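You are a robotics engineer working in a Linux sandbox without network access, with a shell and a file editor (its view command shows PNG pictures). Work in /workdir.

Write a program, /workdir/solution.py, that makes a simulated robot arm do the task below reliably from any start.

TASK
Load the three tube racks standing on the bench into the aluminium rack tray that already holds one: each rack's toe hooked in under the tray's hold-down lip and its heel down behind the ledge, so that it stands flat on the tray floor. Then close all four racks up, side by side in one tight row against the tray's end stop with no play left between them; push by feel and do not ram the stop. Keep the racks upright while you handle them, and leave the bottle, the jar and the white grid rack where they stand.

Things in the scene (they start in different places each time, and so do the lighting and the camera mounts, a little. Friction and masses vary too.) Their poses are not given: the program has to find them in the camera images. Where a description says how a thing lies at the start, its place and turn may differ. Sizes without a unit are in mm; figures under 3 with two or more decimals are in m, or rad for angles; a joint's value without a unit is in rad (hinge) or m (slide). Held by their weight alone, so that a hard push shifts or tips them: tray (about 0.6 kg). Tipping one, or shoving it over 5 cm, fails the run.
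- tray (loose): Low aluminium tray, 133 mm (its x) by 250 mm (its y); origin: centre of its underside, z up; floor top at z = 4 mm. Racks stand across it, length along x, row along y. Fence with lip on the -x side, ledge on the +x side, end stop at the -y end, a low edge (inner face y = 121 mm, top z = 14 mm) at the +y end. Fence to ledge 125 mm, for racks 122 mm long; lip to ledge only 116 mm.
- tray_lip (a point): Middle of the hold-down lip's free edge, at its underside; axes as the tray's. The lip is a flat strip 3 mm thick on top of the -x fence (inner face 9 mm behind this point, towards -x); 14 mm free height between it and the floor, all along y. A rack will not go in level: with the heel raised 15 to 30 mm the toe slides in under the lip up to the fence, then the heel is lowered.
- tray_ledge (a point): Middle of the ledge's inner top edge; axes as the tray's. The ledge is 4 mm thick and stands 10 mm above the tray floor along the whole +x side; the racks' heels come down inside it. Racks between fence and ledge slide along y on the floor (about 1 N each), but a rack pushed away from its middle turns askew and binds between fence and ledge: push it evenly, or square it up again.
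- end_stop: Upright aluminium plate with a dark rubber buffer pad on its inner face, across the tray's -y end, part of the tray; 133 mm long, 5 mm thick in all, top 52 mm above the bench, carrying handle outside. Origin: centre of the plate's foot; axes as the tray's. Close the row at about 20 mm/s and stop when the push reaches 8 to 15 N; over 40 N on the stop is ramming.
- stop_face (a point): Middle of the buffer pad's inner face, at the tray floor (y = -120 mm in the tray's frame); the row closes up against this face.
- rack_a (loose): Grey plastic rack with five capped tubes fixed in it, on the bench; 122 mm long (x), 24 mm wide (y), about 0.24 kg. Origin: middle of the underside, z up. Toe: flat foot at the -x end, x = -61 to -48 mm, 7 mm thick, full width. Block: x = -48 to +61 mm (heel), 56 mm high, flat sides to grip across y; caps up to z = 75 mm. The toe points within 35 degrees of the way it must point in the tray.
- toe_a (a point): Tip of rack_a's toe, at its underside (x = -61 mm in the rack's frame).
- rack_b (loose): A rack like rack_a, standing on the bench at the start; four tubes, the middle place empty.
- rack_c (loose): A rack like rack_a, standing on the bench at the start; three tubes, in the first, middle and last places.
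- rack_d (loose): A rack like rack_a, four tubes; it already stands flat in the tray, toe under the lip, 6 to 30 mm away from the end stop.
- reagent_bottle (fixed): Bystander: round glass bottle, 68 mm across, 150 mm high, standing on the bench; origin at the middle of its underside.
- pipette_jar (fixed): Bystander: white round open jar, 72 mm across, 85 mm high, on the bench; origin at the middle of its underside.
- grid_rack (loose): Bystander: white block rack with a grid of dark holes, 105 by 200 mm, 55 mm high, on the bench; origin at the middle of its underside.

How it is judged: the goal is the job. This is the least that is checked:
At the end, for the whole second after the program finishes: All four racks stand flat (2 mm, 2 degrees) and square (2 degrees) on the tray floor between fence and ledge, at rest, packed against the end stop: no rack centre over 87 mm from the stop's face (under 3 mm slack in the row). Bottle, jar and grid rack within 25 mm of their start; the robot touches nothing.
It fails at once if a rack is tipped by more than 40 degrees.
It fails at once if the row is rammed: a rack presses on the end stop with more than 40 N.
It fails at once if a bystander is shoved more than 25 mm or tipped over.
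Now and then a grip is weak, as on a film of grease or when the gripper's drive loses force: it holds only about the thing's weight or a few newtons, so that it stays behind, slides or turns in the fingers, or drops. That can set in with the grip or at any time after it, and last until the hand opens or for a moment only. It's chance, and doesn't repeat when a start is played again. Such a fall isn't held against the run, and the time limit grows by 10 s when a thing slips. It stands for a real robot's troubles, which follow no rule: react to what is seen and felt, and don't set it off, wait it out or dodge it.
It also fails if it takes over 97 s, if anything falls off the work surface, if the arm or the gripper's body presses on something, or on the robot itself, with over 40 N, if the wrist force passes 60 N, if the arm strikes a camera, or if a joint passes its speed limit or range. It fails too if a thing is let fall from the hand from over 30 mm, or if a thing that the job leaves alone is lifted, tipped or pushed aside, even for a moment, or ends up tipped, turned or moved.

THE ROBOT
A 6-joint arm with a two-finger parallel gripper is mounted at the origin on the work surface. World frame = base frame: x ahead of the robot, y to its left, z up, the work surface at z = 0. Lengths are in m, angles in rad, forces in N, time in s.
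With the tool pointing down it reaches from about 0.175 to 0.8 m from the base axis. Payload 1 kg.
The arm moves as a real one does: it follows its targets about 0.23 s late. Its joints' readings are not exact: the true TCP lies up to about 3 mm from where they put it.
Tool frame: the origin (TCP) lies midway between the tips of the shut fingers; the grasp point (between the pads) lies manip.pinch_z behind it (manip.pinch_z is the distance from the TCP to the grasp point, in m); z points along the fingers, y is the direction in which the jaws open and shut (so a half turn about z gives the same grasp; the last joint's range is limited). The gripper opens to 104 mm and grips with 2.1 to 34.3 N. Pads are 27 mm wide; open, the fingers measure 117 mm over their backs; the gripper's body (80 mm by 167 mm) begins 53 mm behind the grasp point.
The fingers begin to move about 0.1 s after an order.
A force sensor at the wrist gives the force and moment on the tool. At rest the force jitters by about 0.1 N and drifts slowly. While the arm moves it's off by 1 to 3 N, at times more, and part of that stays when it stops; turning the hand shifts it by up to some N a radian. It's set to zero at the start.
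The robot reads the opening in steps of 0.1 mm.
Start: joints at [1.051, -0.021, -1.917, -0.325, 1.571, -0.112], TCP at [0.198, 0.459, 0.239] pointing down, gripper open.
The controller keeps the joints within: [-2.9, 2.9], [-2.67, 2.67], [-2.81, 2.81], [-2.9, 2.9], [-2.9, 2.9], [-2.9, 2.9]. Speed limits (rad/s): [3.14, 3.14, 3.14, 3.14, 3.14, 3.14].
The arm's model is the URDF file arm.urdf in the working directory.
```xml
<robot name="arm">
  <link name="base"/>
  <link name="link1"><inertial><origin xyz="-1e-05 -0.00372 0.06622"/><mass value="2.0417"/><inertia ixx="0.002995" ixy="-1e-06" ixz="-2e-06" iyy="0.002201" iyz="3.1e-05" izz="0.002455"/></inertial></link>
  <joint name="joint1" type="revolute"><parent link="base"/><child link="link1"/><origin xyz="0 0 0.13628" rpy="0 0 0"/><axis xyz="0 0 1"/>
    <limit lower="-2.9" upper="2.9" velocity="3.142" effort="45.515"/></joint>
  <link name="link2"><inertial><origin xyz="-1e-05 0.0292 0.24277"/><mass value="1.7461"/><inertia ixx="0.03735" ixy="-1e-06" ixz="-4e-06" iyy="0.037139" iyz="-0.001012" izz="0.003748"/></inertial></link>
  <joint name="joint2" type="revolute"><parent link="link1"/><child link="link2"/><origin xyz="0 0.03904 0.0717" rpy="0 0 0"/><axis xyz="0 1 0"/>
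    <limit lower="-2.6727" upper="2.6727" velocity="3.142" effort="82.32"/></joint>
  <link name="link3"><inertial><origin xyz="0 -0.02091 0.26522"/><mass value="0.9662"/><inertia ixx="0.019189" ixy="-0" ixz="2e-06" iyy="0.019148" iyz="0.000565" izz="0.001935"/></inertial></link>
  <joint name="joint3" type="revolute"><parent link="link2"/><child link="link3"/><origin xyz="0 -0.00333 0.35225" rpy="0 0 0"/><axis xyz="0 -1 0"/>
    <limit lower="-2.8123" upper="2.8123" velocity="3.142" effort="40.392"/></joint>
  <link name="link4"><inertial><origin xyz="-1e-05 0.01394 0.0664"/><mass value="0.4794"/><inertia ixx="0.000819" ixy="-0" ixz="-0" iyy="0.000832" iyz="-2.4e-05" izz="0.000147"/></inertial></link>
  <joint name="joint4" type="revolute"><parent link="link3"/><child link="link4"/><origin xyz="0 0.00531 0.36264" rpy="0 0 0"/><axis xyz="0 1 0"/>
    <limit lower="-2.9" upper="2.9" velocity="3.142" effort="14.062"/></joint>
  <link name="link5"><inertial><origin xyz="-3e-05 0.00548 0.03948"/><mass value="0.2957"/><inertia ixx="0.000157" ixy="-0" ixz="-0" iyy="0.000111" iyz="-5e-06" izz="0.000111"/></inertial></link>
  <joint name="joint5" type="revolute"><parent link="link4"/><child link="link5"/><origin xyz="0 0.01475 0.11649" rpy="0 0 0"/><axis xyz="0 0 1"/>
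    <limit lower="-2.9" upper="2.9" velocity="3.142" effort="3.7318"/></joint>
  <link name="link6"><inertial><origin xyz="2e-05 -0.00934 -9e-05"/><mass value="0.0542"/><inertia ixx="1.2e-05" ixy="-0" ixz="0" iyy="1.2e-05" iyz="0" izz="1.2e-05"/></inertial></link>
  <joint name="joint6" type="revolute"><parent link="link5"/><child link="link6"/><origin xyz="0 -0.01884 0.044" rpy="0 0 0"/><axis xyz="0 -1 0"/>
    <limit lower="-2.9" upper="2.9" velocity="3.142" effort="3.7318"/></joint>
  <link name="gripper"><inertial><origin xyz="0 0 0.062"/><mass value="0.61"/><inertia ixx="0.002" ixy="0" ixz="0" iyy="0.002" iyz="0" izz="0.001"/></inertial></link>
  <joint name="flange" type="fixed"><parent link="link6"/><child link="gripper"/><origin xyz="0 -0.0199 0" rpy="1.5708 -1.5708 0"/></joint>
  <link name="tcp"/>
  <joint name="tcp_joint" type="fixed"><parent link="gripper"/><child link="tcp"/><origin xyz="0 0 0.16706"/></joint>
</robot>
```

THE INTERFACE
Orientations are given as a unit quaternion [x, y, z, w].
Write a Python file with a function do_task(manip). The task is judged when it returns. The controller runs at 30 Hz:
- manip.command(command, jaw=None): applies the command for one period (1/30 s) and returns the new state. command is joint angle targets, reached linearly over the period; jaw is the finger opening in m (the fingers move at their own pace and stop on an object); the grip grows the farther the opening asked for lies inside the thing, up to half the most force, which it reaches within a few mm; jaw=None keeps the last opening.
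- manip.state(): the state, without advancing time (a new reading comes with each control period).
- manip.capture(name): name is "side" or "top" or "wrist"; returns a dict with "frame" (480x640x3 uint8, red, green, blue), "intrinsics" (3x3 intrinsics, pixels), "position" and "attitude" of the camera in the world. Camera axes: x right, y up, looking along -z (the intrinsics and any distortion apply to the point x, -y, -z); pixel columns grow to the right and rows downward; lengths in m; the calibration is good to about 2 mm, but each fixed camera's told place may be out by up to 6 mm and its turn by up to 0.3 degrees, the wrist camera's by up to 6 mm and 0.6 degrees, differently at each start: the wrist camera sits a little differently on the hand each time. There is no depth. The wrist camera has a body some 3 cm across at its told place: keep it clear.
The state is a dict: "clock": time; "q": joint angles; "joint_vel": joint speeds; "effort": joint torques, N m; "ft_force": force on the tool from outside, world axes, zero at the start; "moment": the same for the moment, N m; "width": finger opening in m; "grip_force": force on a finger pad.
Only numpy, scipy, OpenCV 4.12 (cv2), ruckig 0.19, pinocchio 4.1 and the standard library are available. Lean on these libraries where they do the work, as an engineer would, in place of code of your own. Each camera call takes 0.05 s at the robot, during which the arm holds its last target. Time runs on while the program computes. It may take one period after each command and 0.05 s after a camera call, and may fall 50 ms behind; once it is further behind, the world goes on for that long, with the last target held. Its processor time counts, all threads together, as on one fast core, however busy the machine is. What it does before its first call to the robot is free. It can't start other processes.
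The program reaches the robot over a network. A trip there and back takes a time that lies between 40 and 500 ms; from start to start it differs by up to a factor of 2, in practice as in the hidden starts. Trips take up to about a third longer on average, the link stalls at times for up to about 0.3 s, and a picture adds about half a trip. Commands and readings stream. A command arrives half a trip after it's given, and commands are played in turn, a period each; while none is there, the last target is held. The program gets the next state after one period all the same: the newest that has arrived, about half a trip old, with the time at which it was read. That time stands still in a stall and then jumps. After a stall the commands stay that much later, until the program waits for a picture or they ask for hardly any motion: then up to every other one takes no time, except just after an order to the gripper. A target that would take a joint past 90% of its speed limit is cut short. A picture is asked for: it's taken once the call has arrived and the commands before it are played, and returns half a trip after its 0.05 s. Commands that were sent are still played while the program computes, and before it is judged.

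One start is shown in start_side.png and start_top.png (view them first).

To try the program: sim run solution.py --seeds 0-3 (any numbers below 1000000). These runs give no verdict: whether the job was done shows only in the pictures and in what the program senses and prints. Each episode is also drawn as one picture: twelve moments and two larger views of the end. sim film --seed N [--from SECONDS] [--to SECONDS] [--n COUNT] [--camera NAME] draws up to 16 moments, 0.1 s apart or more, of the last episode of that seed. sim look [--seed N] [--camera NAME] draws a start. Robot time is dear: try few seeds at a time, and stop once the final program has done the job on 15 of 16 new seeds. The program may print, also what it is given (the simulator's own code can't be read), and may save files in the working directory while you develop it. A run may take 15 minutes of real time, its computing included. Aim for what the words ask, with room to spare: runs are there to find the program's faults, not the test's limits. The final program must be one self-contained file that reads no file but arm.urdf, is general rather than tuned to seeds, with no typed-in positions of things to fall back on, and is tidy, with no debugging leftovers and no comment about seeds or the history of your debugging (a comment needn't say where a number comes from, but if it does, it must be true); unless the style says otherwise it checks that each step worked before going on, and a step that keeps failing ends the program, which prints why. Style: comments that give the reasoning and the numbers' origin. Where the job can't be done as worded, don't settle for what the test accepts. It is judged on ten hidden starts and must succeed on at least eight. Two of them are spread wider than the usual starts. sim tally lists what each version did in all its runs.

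View /workdir/start_side.png

View /workdir/start_top.png

```bash
cd /workdir; ls -la; cat arm.urdf | head -50; sim --help; sim run --help; sim look --help; sim film --help; nproc; python3 --version
```

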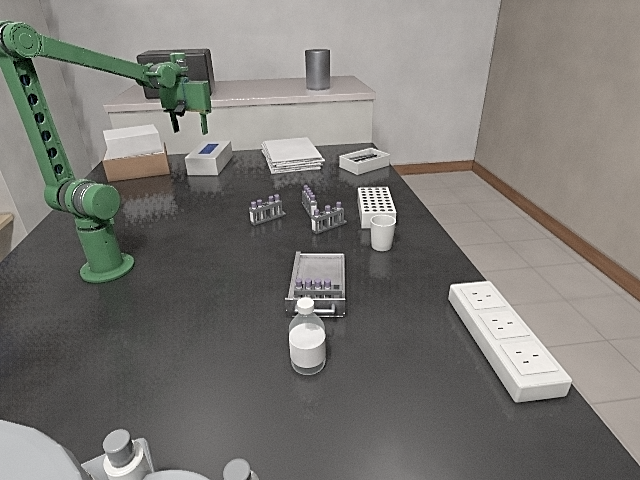

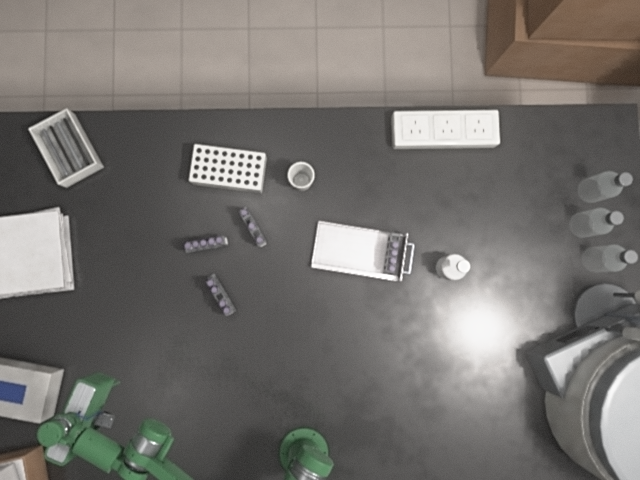

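```text
total 844
drwxr-xr-x  3 agent agent   4096 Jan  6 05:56 .
drwxr-xr-x 23 root  root    4096 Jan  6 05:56 ..
-rw-r--r--  1 agent agent   3043 Jan  1  1970 arm.urdf
drwxr-xr-x  2 agent agent   4096 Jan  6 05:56 pics
-rw-r--r--  1 agent agent 458241 Jan  1  1970 start_side.png
-rw-r--r--  1 agent agent 388058 Jan  1  1970 start_top.png
<robot name="arm">
  <link name="base"/>
  <link name="link1"><inertial><origin xyz="-1e-05 -0.00372 0.06622"/><mass value="2.0417"/><inertia ixx="0.002995" ixy="-1e-06" ixz="-2e-06" iyy="0.002201" iyz="3.1e-05" izz="0.002455"/></inertial></link>
  <joint name="joint1" type="revolute"><parent link="base"/><child link="link1"/><origin xyz="0 0 0.13628" rpy="0 0 0"/><axis xyz="0 0 1"/>
    <limit lower="-2.9" upper="2.9" velocity="3.142" effort="45.515"/></joint>
  <link name="link2"><inertial><origin xyz="-1e-05 0.0292 0.24277"/><mass value="1.7461"/><inertia ixx="0.03735" ixy="-1e-06" ixz="-4e-06" iyy="0.037139" iyz="-0.001012" izz="0.003748"/></inertial></link>
  <joint name="joint2" type="revolute"><parent link="link1"/><child link="link2"/><origin xyz="0 0.03904 0.0717" rpy="0 0 0"/><axis xyz="0 1 0"/>
    <limit lower="-2.6727" upper="2.6727" velocity="3.142" effort="82.32"/></joint>
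  <link name="link3"><inertial><origin xyz="0 -0.02091 0.26522"/><mass value="0.9662"/><inertia ixx="0.019189" ixy="-0" ixz="2e-06" iyy="0.019148" iyz="0.000565" izz="0.001935"/></inertial></link>
  <joint name="joint3" type="revolute"><parent link="link2"/><child link="link3"/><origin xyz="0 -0.00333 0.35225" rpy="0 0 0"/><axis xyz="0 -1 0"/>
    <limit lower="-2.8123" upper="2.8123" velocity="3.142" effort="40.392"/></joint>
  <link name="link4"><inertial><origin xyz="-1e-05 0.01394 0.0664"/><mass value="0.4794"/><inertia ixx="0.000819" ixy="-0" ixz="-0" iyy="0.000832" iyz="-2.4e-05" izz="0.000147"/></inertial></link>
  <joint name="joint4" type="revolute"><parent link="link3"/><child link="link4"/><origin xyz="0 0.00531 0.36264" rpy="0 0 0"/><axis xyz="0 1 0"/>
    <limit lower="-2.9" upper="2.9" velocity="3.142" effort="14.062"/></joint>
  <link name="link5"><inertial><origin xyz="-3e-05 0.00548 0.03948"/><mass value="0.2957"/><inertia ixx="0.000157" ixy="-0" ixz="-0" iyy="0.000111" iyz="-5e-06" izz="0.000111"/></inertial></link>
  <joint name="joint5" type="revolute"><parent link="link4"/><child link="link5"/><origin xyz="0 0.01475 0.11649" rpy="0 0 0"/><axis xyz="0 0 1"/>
    <limit lower="-2.9" upper="2.9" velocity="3.142" effort="3.7318"/></joint>
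  <link name="link6"><inertial><origin xyz="2e-05 -0.00934 -9e-05"/><mass value="0.0542"/><inertia ixx="1.2e-05" ixy="-0" ixz="0" iyy="1.2e-05" iyz="0" izz="1.2e-05"/></inertial></link>
  <joint name="joint6" type="revolute"><parent link="link5"/><child link="link6"/><origin xyz="0 -0.01884 0.044" rpy="0 0 0"/><axis xyz="0 -1 0"/>
    <limit lower="-2.9" upper="2.9" velocity="3.142" effort="3.7318"/></joint>
  <link name="gripper"><inertial><origin xyz="0 0 0.062"/><mass value="0.61"/><inertia ixx="0.002" ixy="0" ixz="0" iyy="0.002" iyz="0" izz="0.001"/></inertial></link>
  <joint name="flange" type="fixed"><parent link="link6"/><child link="gripper"/><origin xyz="0 -0.0199 0" rpy="1.5708 -1.5708 0"/></joint>
  <link name="tcp"/>
  <joint name="tcp_joint" type="fixed"><parent link="gripper"/><child link="tcp"/><origin xyz="0 0 0.16706"/></joint>
</robot>usage: sim [-h] {run,look,film,tally} ...

positional arguments:
  {run,look,film,tally}

options:
  -h, --help            show this help message and exit
usage: sim run [-h] [--seeds SEEDS] [--film] program

positional arguments:
  program

options:
  -h, --help     show this help message and exit
  --seeds SEEDS
  --film
usage: sim look [-h] [--seed SEED] [--camera CAMERA]

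options:
  -h, --help       show this help message and exit
  --seed SEED
  --camera CAMERA
usage: sim film [-h] [--seed SEED] [--from START] [--to STOP] [--n N]
                [--camera CAMERA]

options:
  -h, --help       show this help message and exit
  --seed SEED
  --from START
  --to STOP
  --n N
  --camera CAMERA
4
Python 3.13.15
```

```bash
cd /workdir; for s in 1 2 3 4 5 6; do sim look --seed $s; done; sim look --seed 1 --camera wrist; ls -la pics; sim tally
```

```text
picture: /workdir/pics/look_1.png
picture: /workdir/pics/look_2.png
picture: /workdir/pics/look_3.png
picture: /workdir/pics/look_4.png
picture: /workdir/pics/look_5.png
picture: /workdir/pics/look_6.png
picture: /workdir/pics/look_7.png
total 3016
drwxr-xr-x 2 agent agent   4096 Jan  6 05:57 .
drwxr-xr-x 3 agent agent   4096 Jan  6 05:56 ..
-rw-r--r-- 1 agent agent 448141 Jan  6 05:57 look_1.png
-rw-r--r-- 1 agent agent 456325 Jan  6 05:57 look_2.png
-rw-r--r-- 1 agent agent 456462 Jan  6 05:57 look_3.png
-rw-r--r-- 1 agent agent 451709 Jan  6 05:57 look_4.png
-rw-r--r-- 1 agent agent 465387 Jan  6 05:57 look_5.png
-rw-r--r-- 1 agent agent 449388 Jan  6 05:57 look_6.png
-rw-r--r-- 1 agent agent 336713 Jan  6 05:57 look_7.png
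no runs yet
```

```bash
cd /workdir; for s in 1 2 3 4 5 6 7 8; do sim look --seed $s --camera top; done; python3 -c "
import cv2,numpy as np
im=[cv2.imread(f'pics/look_{i}.png') for i in range(8,16)]
print([i.shape for i in im])
cv2.imwrite('m1.png',np.vstack([np.hstack(im[i:i+2]) for i in (0,2,4,6)]))
im=[cv2.imread(f'pics/look_{i}.png') for i in (1,2,3,7)]
cv2.imwrite('m2.png',np.vstack([np.hstack(im[i:i+2]) for i in (0,2)]))
"
```

View /workdir/m1.png

View /workdir/m2.png

```text
picture: /workdir/pics/look_8.png
picture: /workdir/pics/look_9.png
picture: /workdir/pics/look_10.png
picture: /workdir/pics/look_11.png
picture: /workdir/pics/look_12.png
picture: /workdir/pics/look_13.png
picture: /workdir/pics/look_14.png
picture: /workdir/pics/look_15.png
[(480, 640, 3), (480, 640, 3), (480, 640, 3), (480, 640, 3), (480, 640, 3), (480, 640, 3), (480, 640, 3), (480, 640, 3)]
```

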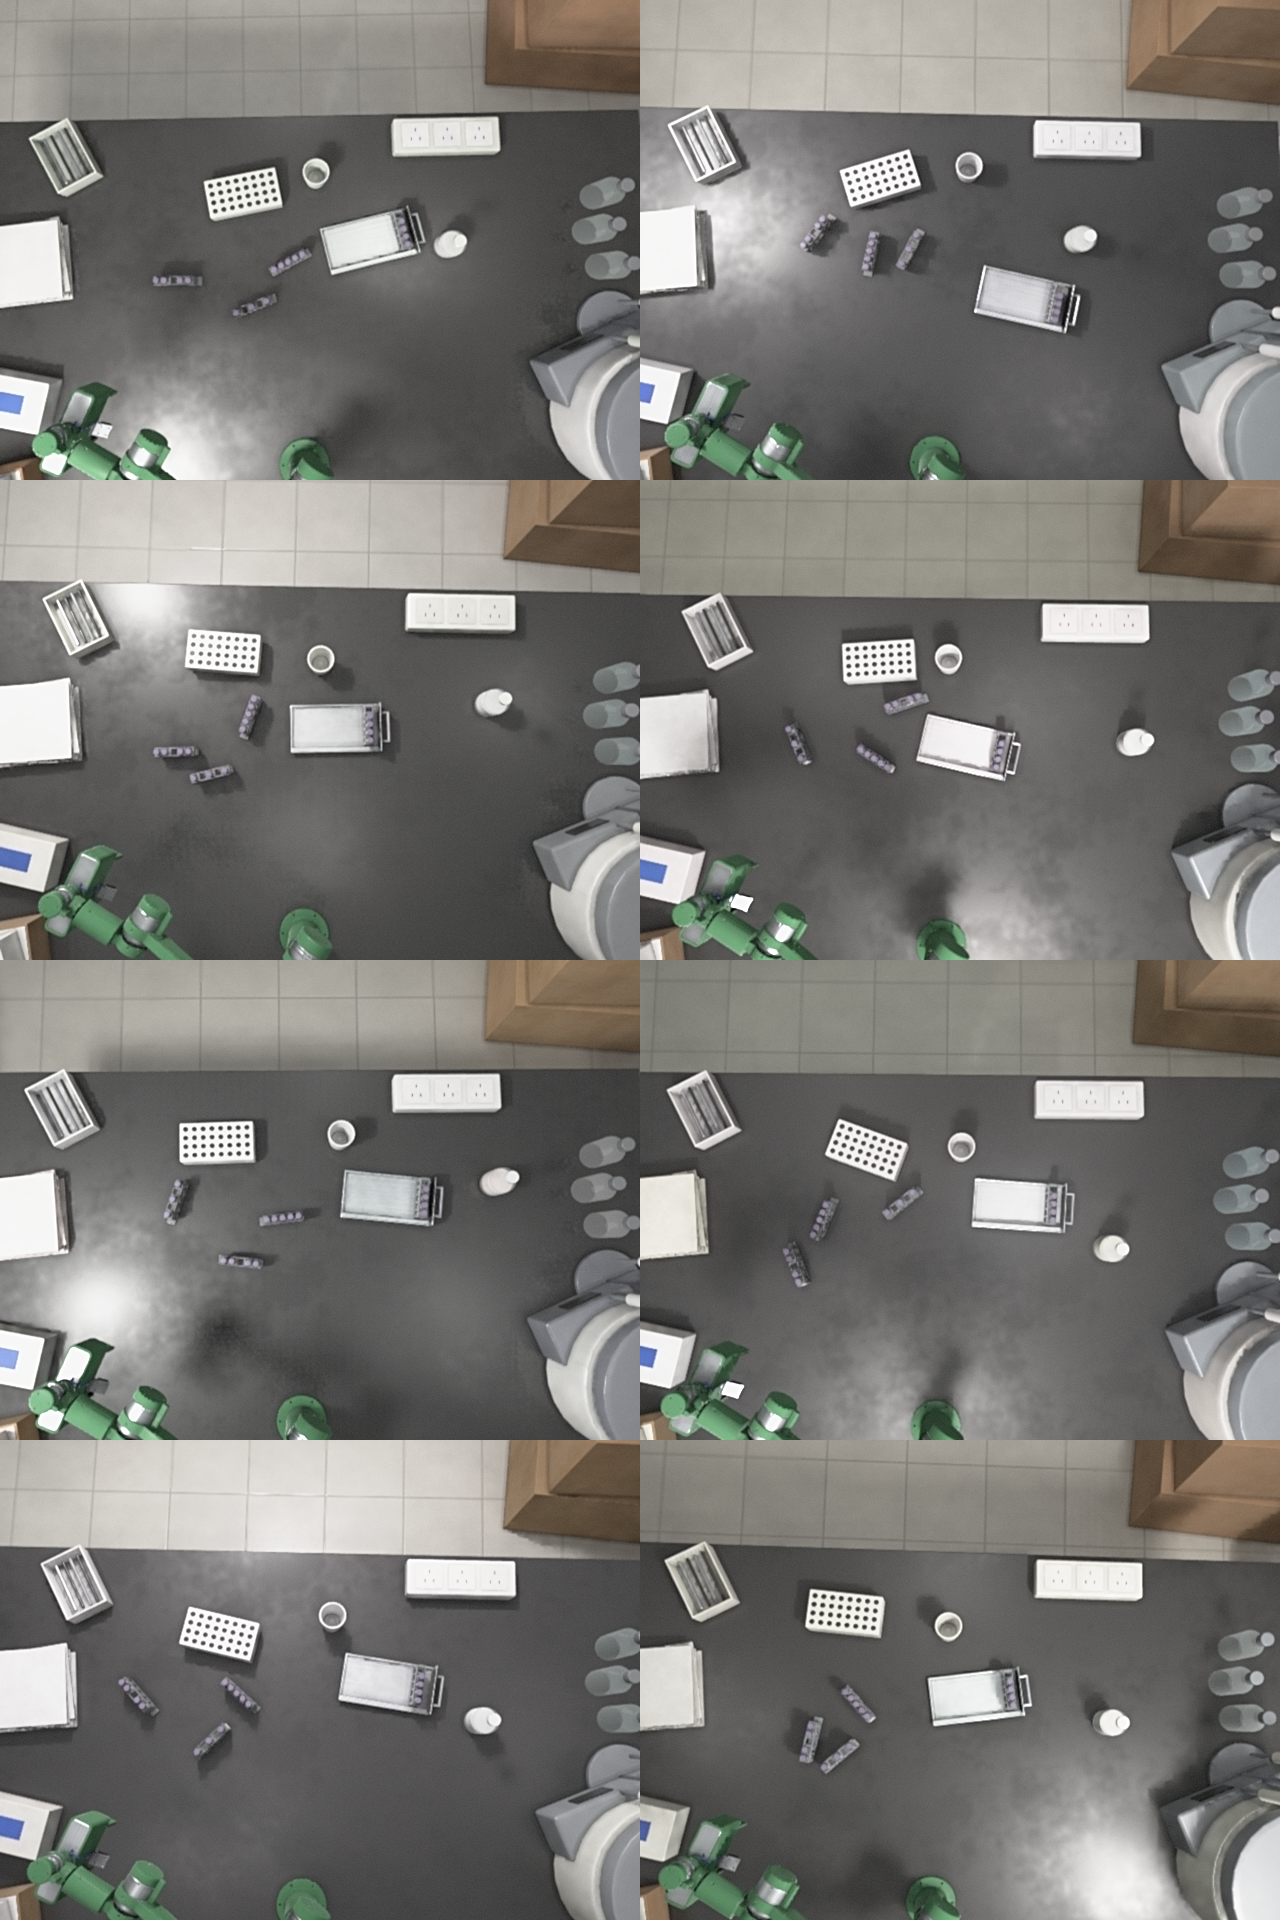

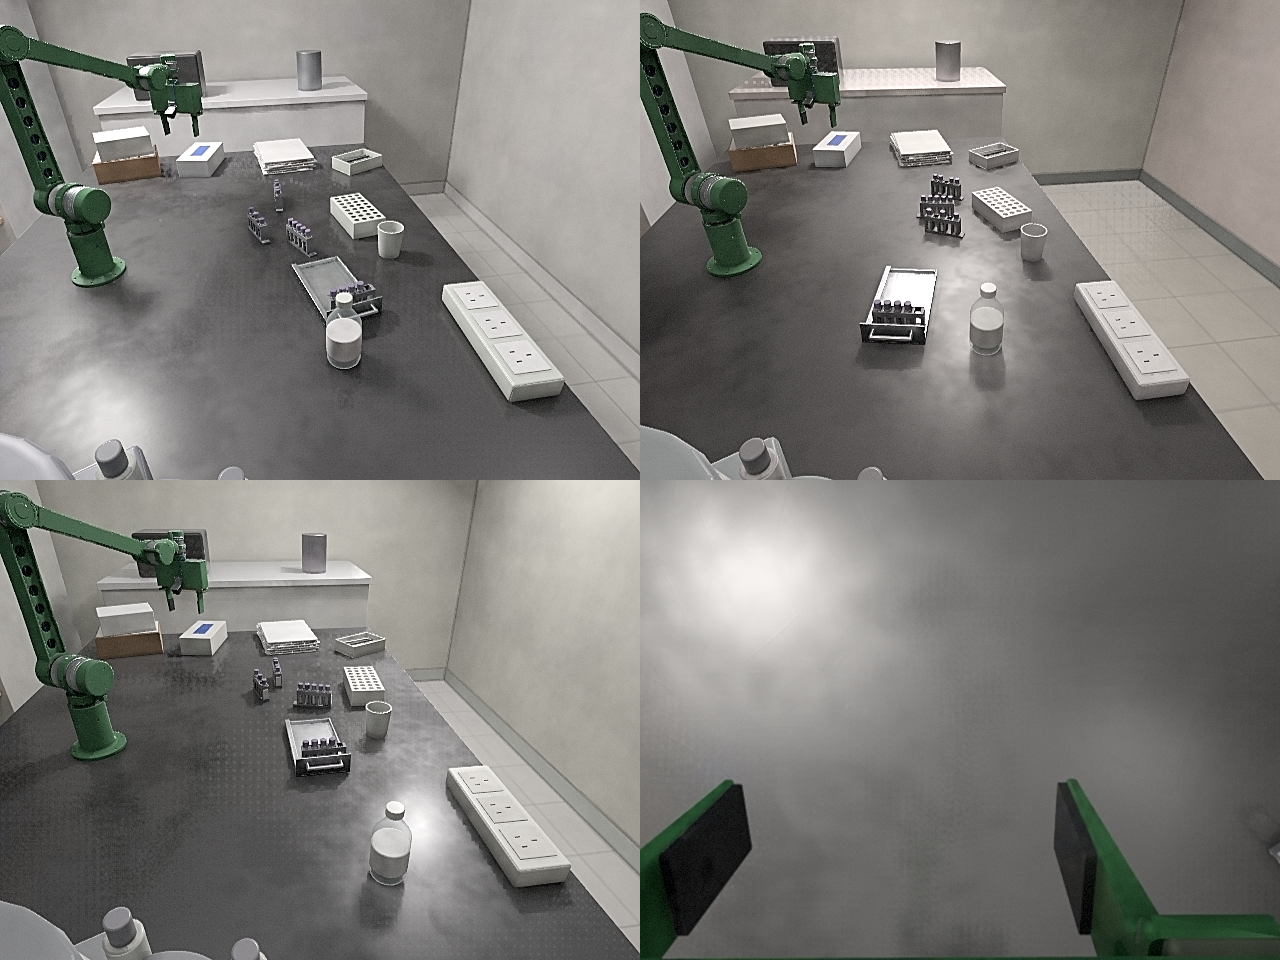

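```bash
cd /workdir; mkdir -p dev data; cat > dev/kin.py <<'E'
import numpy as np, pinocchio as pin
np.set_printoptions(precision=4,suppress=True,linewidth=160)
M=pin.buildModelFromUrdf('arm.urdf');D=M.createData();F=M.getFrameId('tcp')
def fk(q):
    pin.framesForwardKinematics(M,D,np.asarray(q,float));return D.oMf[F].homogeneous.copy()
def ik(T,q):
    q=np.array(q,float);G=pin.SE3(T)
    for i in range(100):
        pin.framesForwardKinematics(M,D,q);e=pin.log6(D.oMf[F].inverse()*G).vector
        if np.linalg.norm(e)<1e-7:break
        J=pin.computeFrameJacobian(M,D,q,F);d=np.linalg.solve(J.T@J+1e-6*np.eye(6),J.T@e)
        q+=d*min(1,.3/abs(d).max())
    return q
def down(x,y,z,yaw):
    c,s=np.cos(yaw),np.sin(yaw);T=np.eye(4);T[:3,:3]=[[c,s,0],[s,-c,0],[0,0,-1]];T[:3,3]=x,y,z;return T
E
cat > dev/t.py <<'E'
exec(open('dev/kin.py').read())
q0=[1.051, -0.021, -1.917, -0.325, 1.571, -0.112]
print(fk(q0))
for y in np.arange(-3,4,.5): print(y,ik(down(.5,0,.05,y),[0,.3,-1.9,-.3,1.57,0]))
E
python3 dev/t.py
cat > probe0.py <<'E'
exec(open('dev/kin.py').read())
from scipy.spatial.transform import Rotation as R
def do_task(m):
    s=m.state();print(s,m.pinch_z, [a for a in dir(m) if not a.startswith('_')])
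    for n in ('top','side','wrist'):
        c=m.capture(n);print(n,{k:v for k,v in c.items() if k!='frame'},m.state()['clock'])
    T=np.eye(4);T[:3,:3]=R.from_quat(c['attitude']).as_matrix()@np.diag([1,-1,-1]);T[:3,3]=c['position']
    print(np.linalg.inv(fk(s['q']))@T)
E
sim run probe0.py --seeds 1
```

```text
[[ 0.3966  0.918  -0.0003  0.1983]
 [ 0.918  -0.3966 -0.0001  0.4588]
 [-0.0002 -0.0002 -1.      0.2385]
 [ 0.      0.      0.      1.    ]]
-3.0 [-0.1118  0.327  -2.1514 -0.9076  1.5708  2.8882]
-2.5 [-0.1118  0.327  -2.1514 -0.9076  1.5708  2.3882]
-2.0 [-0.1118  0.327  -2.1514 -0.9076  1.5708  1.8882]
-1.5 [-0.1118  0.327  -2.1514 -0.9076  1.5708  1.3882]
-1.0 [-0.1118  0.327  -2.1514 -0.9076  1.5708  0.8882]
-0.5 [-0.1118  0.327  -2.1514 -0.9076  1.5708  0.3882]
0.0 [-0.1118  0.327  -2.1514 -0.9076  1.5708 -0.1118]
0.5 [-0.1118  0.327  -2.1514 -0.9076  1.5708 -0.6118]
1.0 [-0.1118  0.327  -2.1514 -0.9076  1.5708 -1.1118]
1.5 [-0.1118  0.327  -2.1514 -0.9076  1.5708 -1.6118]
2.0 [-0.1118  0.327  -2.1514 -0.9076  1.5708 -2.1118]
2.5 [-0.1118  0.327  -2.1514 -0.9076  1.5708 -2.6118]
3.0 [-0.1118  0.327  -2.1514 -0.9076  1.5708 -3.1118]
3.5 [-0.1118  0.327  -2.1514 -0.9076  1.5708  2.6714]
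seed 1: ran (1.79 s)
  peaks (forces smoothed over 0.04 s; joint_speed as a share of its limit): {'wrist_N': 0.01, 'joint_speed': 0.0}
  printed:
    {'clock': 0.0, 'q': array([ 1.0512, -0.0192, -1.9165, -0.3201,  1.5705, -0.1118]), 'joint_vel': array([-0.0002,  0.0003, -0.0012, -0.0008,  0.0016,  0.0016]), 'effort': array([ 0.0412, -8.4459, 10.1623, -1.8836,  0.0368,  0.0374]), 'ft_force': array([0., 0., 0.]), 'moment': array([0.0066, 0.0044, 0.0025]), 'grip_force': 0.0, 'width': 0.103694} 0.0115 ['Unreachable', 'capture', 'command', 'pinch_z', 'state']
    top {'intrinsics': array([[501.2337,   0.    , 310.413 ],
           [  0.    , 501.2337, 241.16  ],
           [  0.    ,   0.    ,   1.    ]]), 'position': array([ 0.4585, -0.021 ,  1.4183]), 'attitude': array([-0.0368,  0.0351,  0.7133, -0.699 ])} 0.1333
    side {'intrinsics': array([[413.681 ,   0.    , 320.4932],
           [  0.    , 413.681 , 240.362 ],
           [  0.    ,   0.    ,   1.    ]]), 'position': array([ 0.4669, -1.0045,  0.6152]), 'attitude': array([ 0.4992, -0.0275, -0.0717,  0.8631])} 0.2833
    wrist {'intrinsics': array([[486.2247,   0.    , 329.3076],
           [  0.    , 486.2247, 227.9069],
           [  0.    ,   0.    ,   1.    ]]), 'position': array([0.2484, 0.527 , 0.3831]), 'attitude': array([-0.1538,  0.0321, -0.1998,  0.9672])} 0.4583
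    [[ 0.0003 -0.9526 -0.3042  0.0824]
     [ 1.      0.0003 -0.0001  0.019 ]
     [ 0.0002 -0.3042  0.9526 -0.1466]
     [ 0.      0.      0.      1.    ]]
1 run
```

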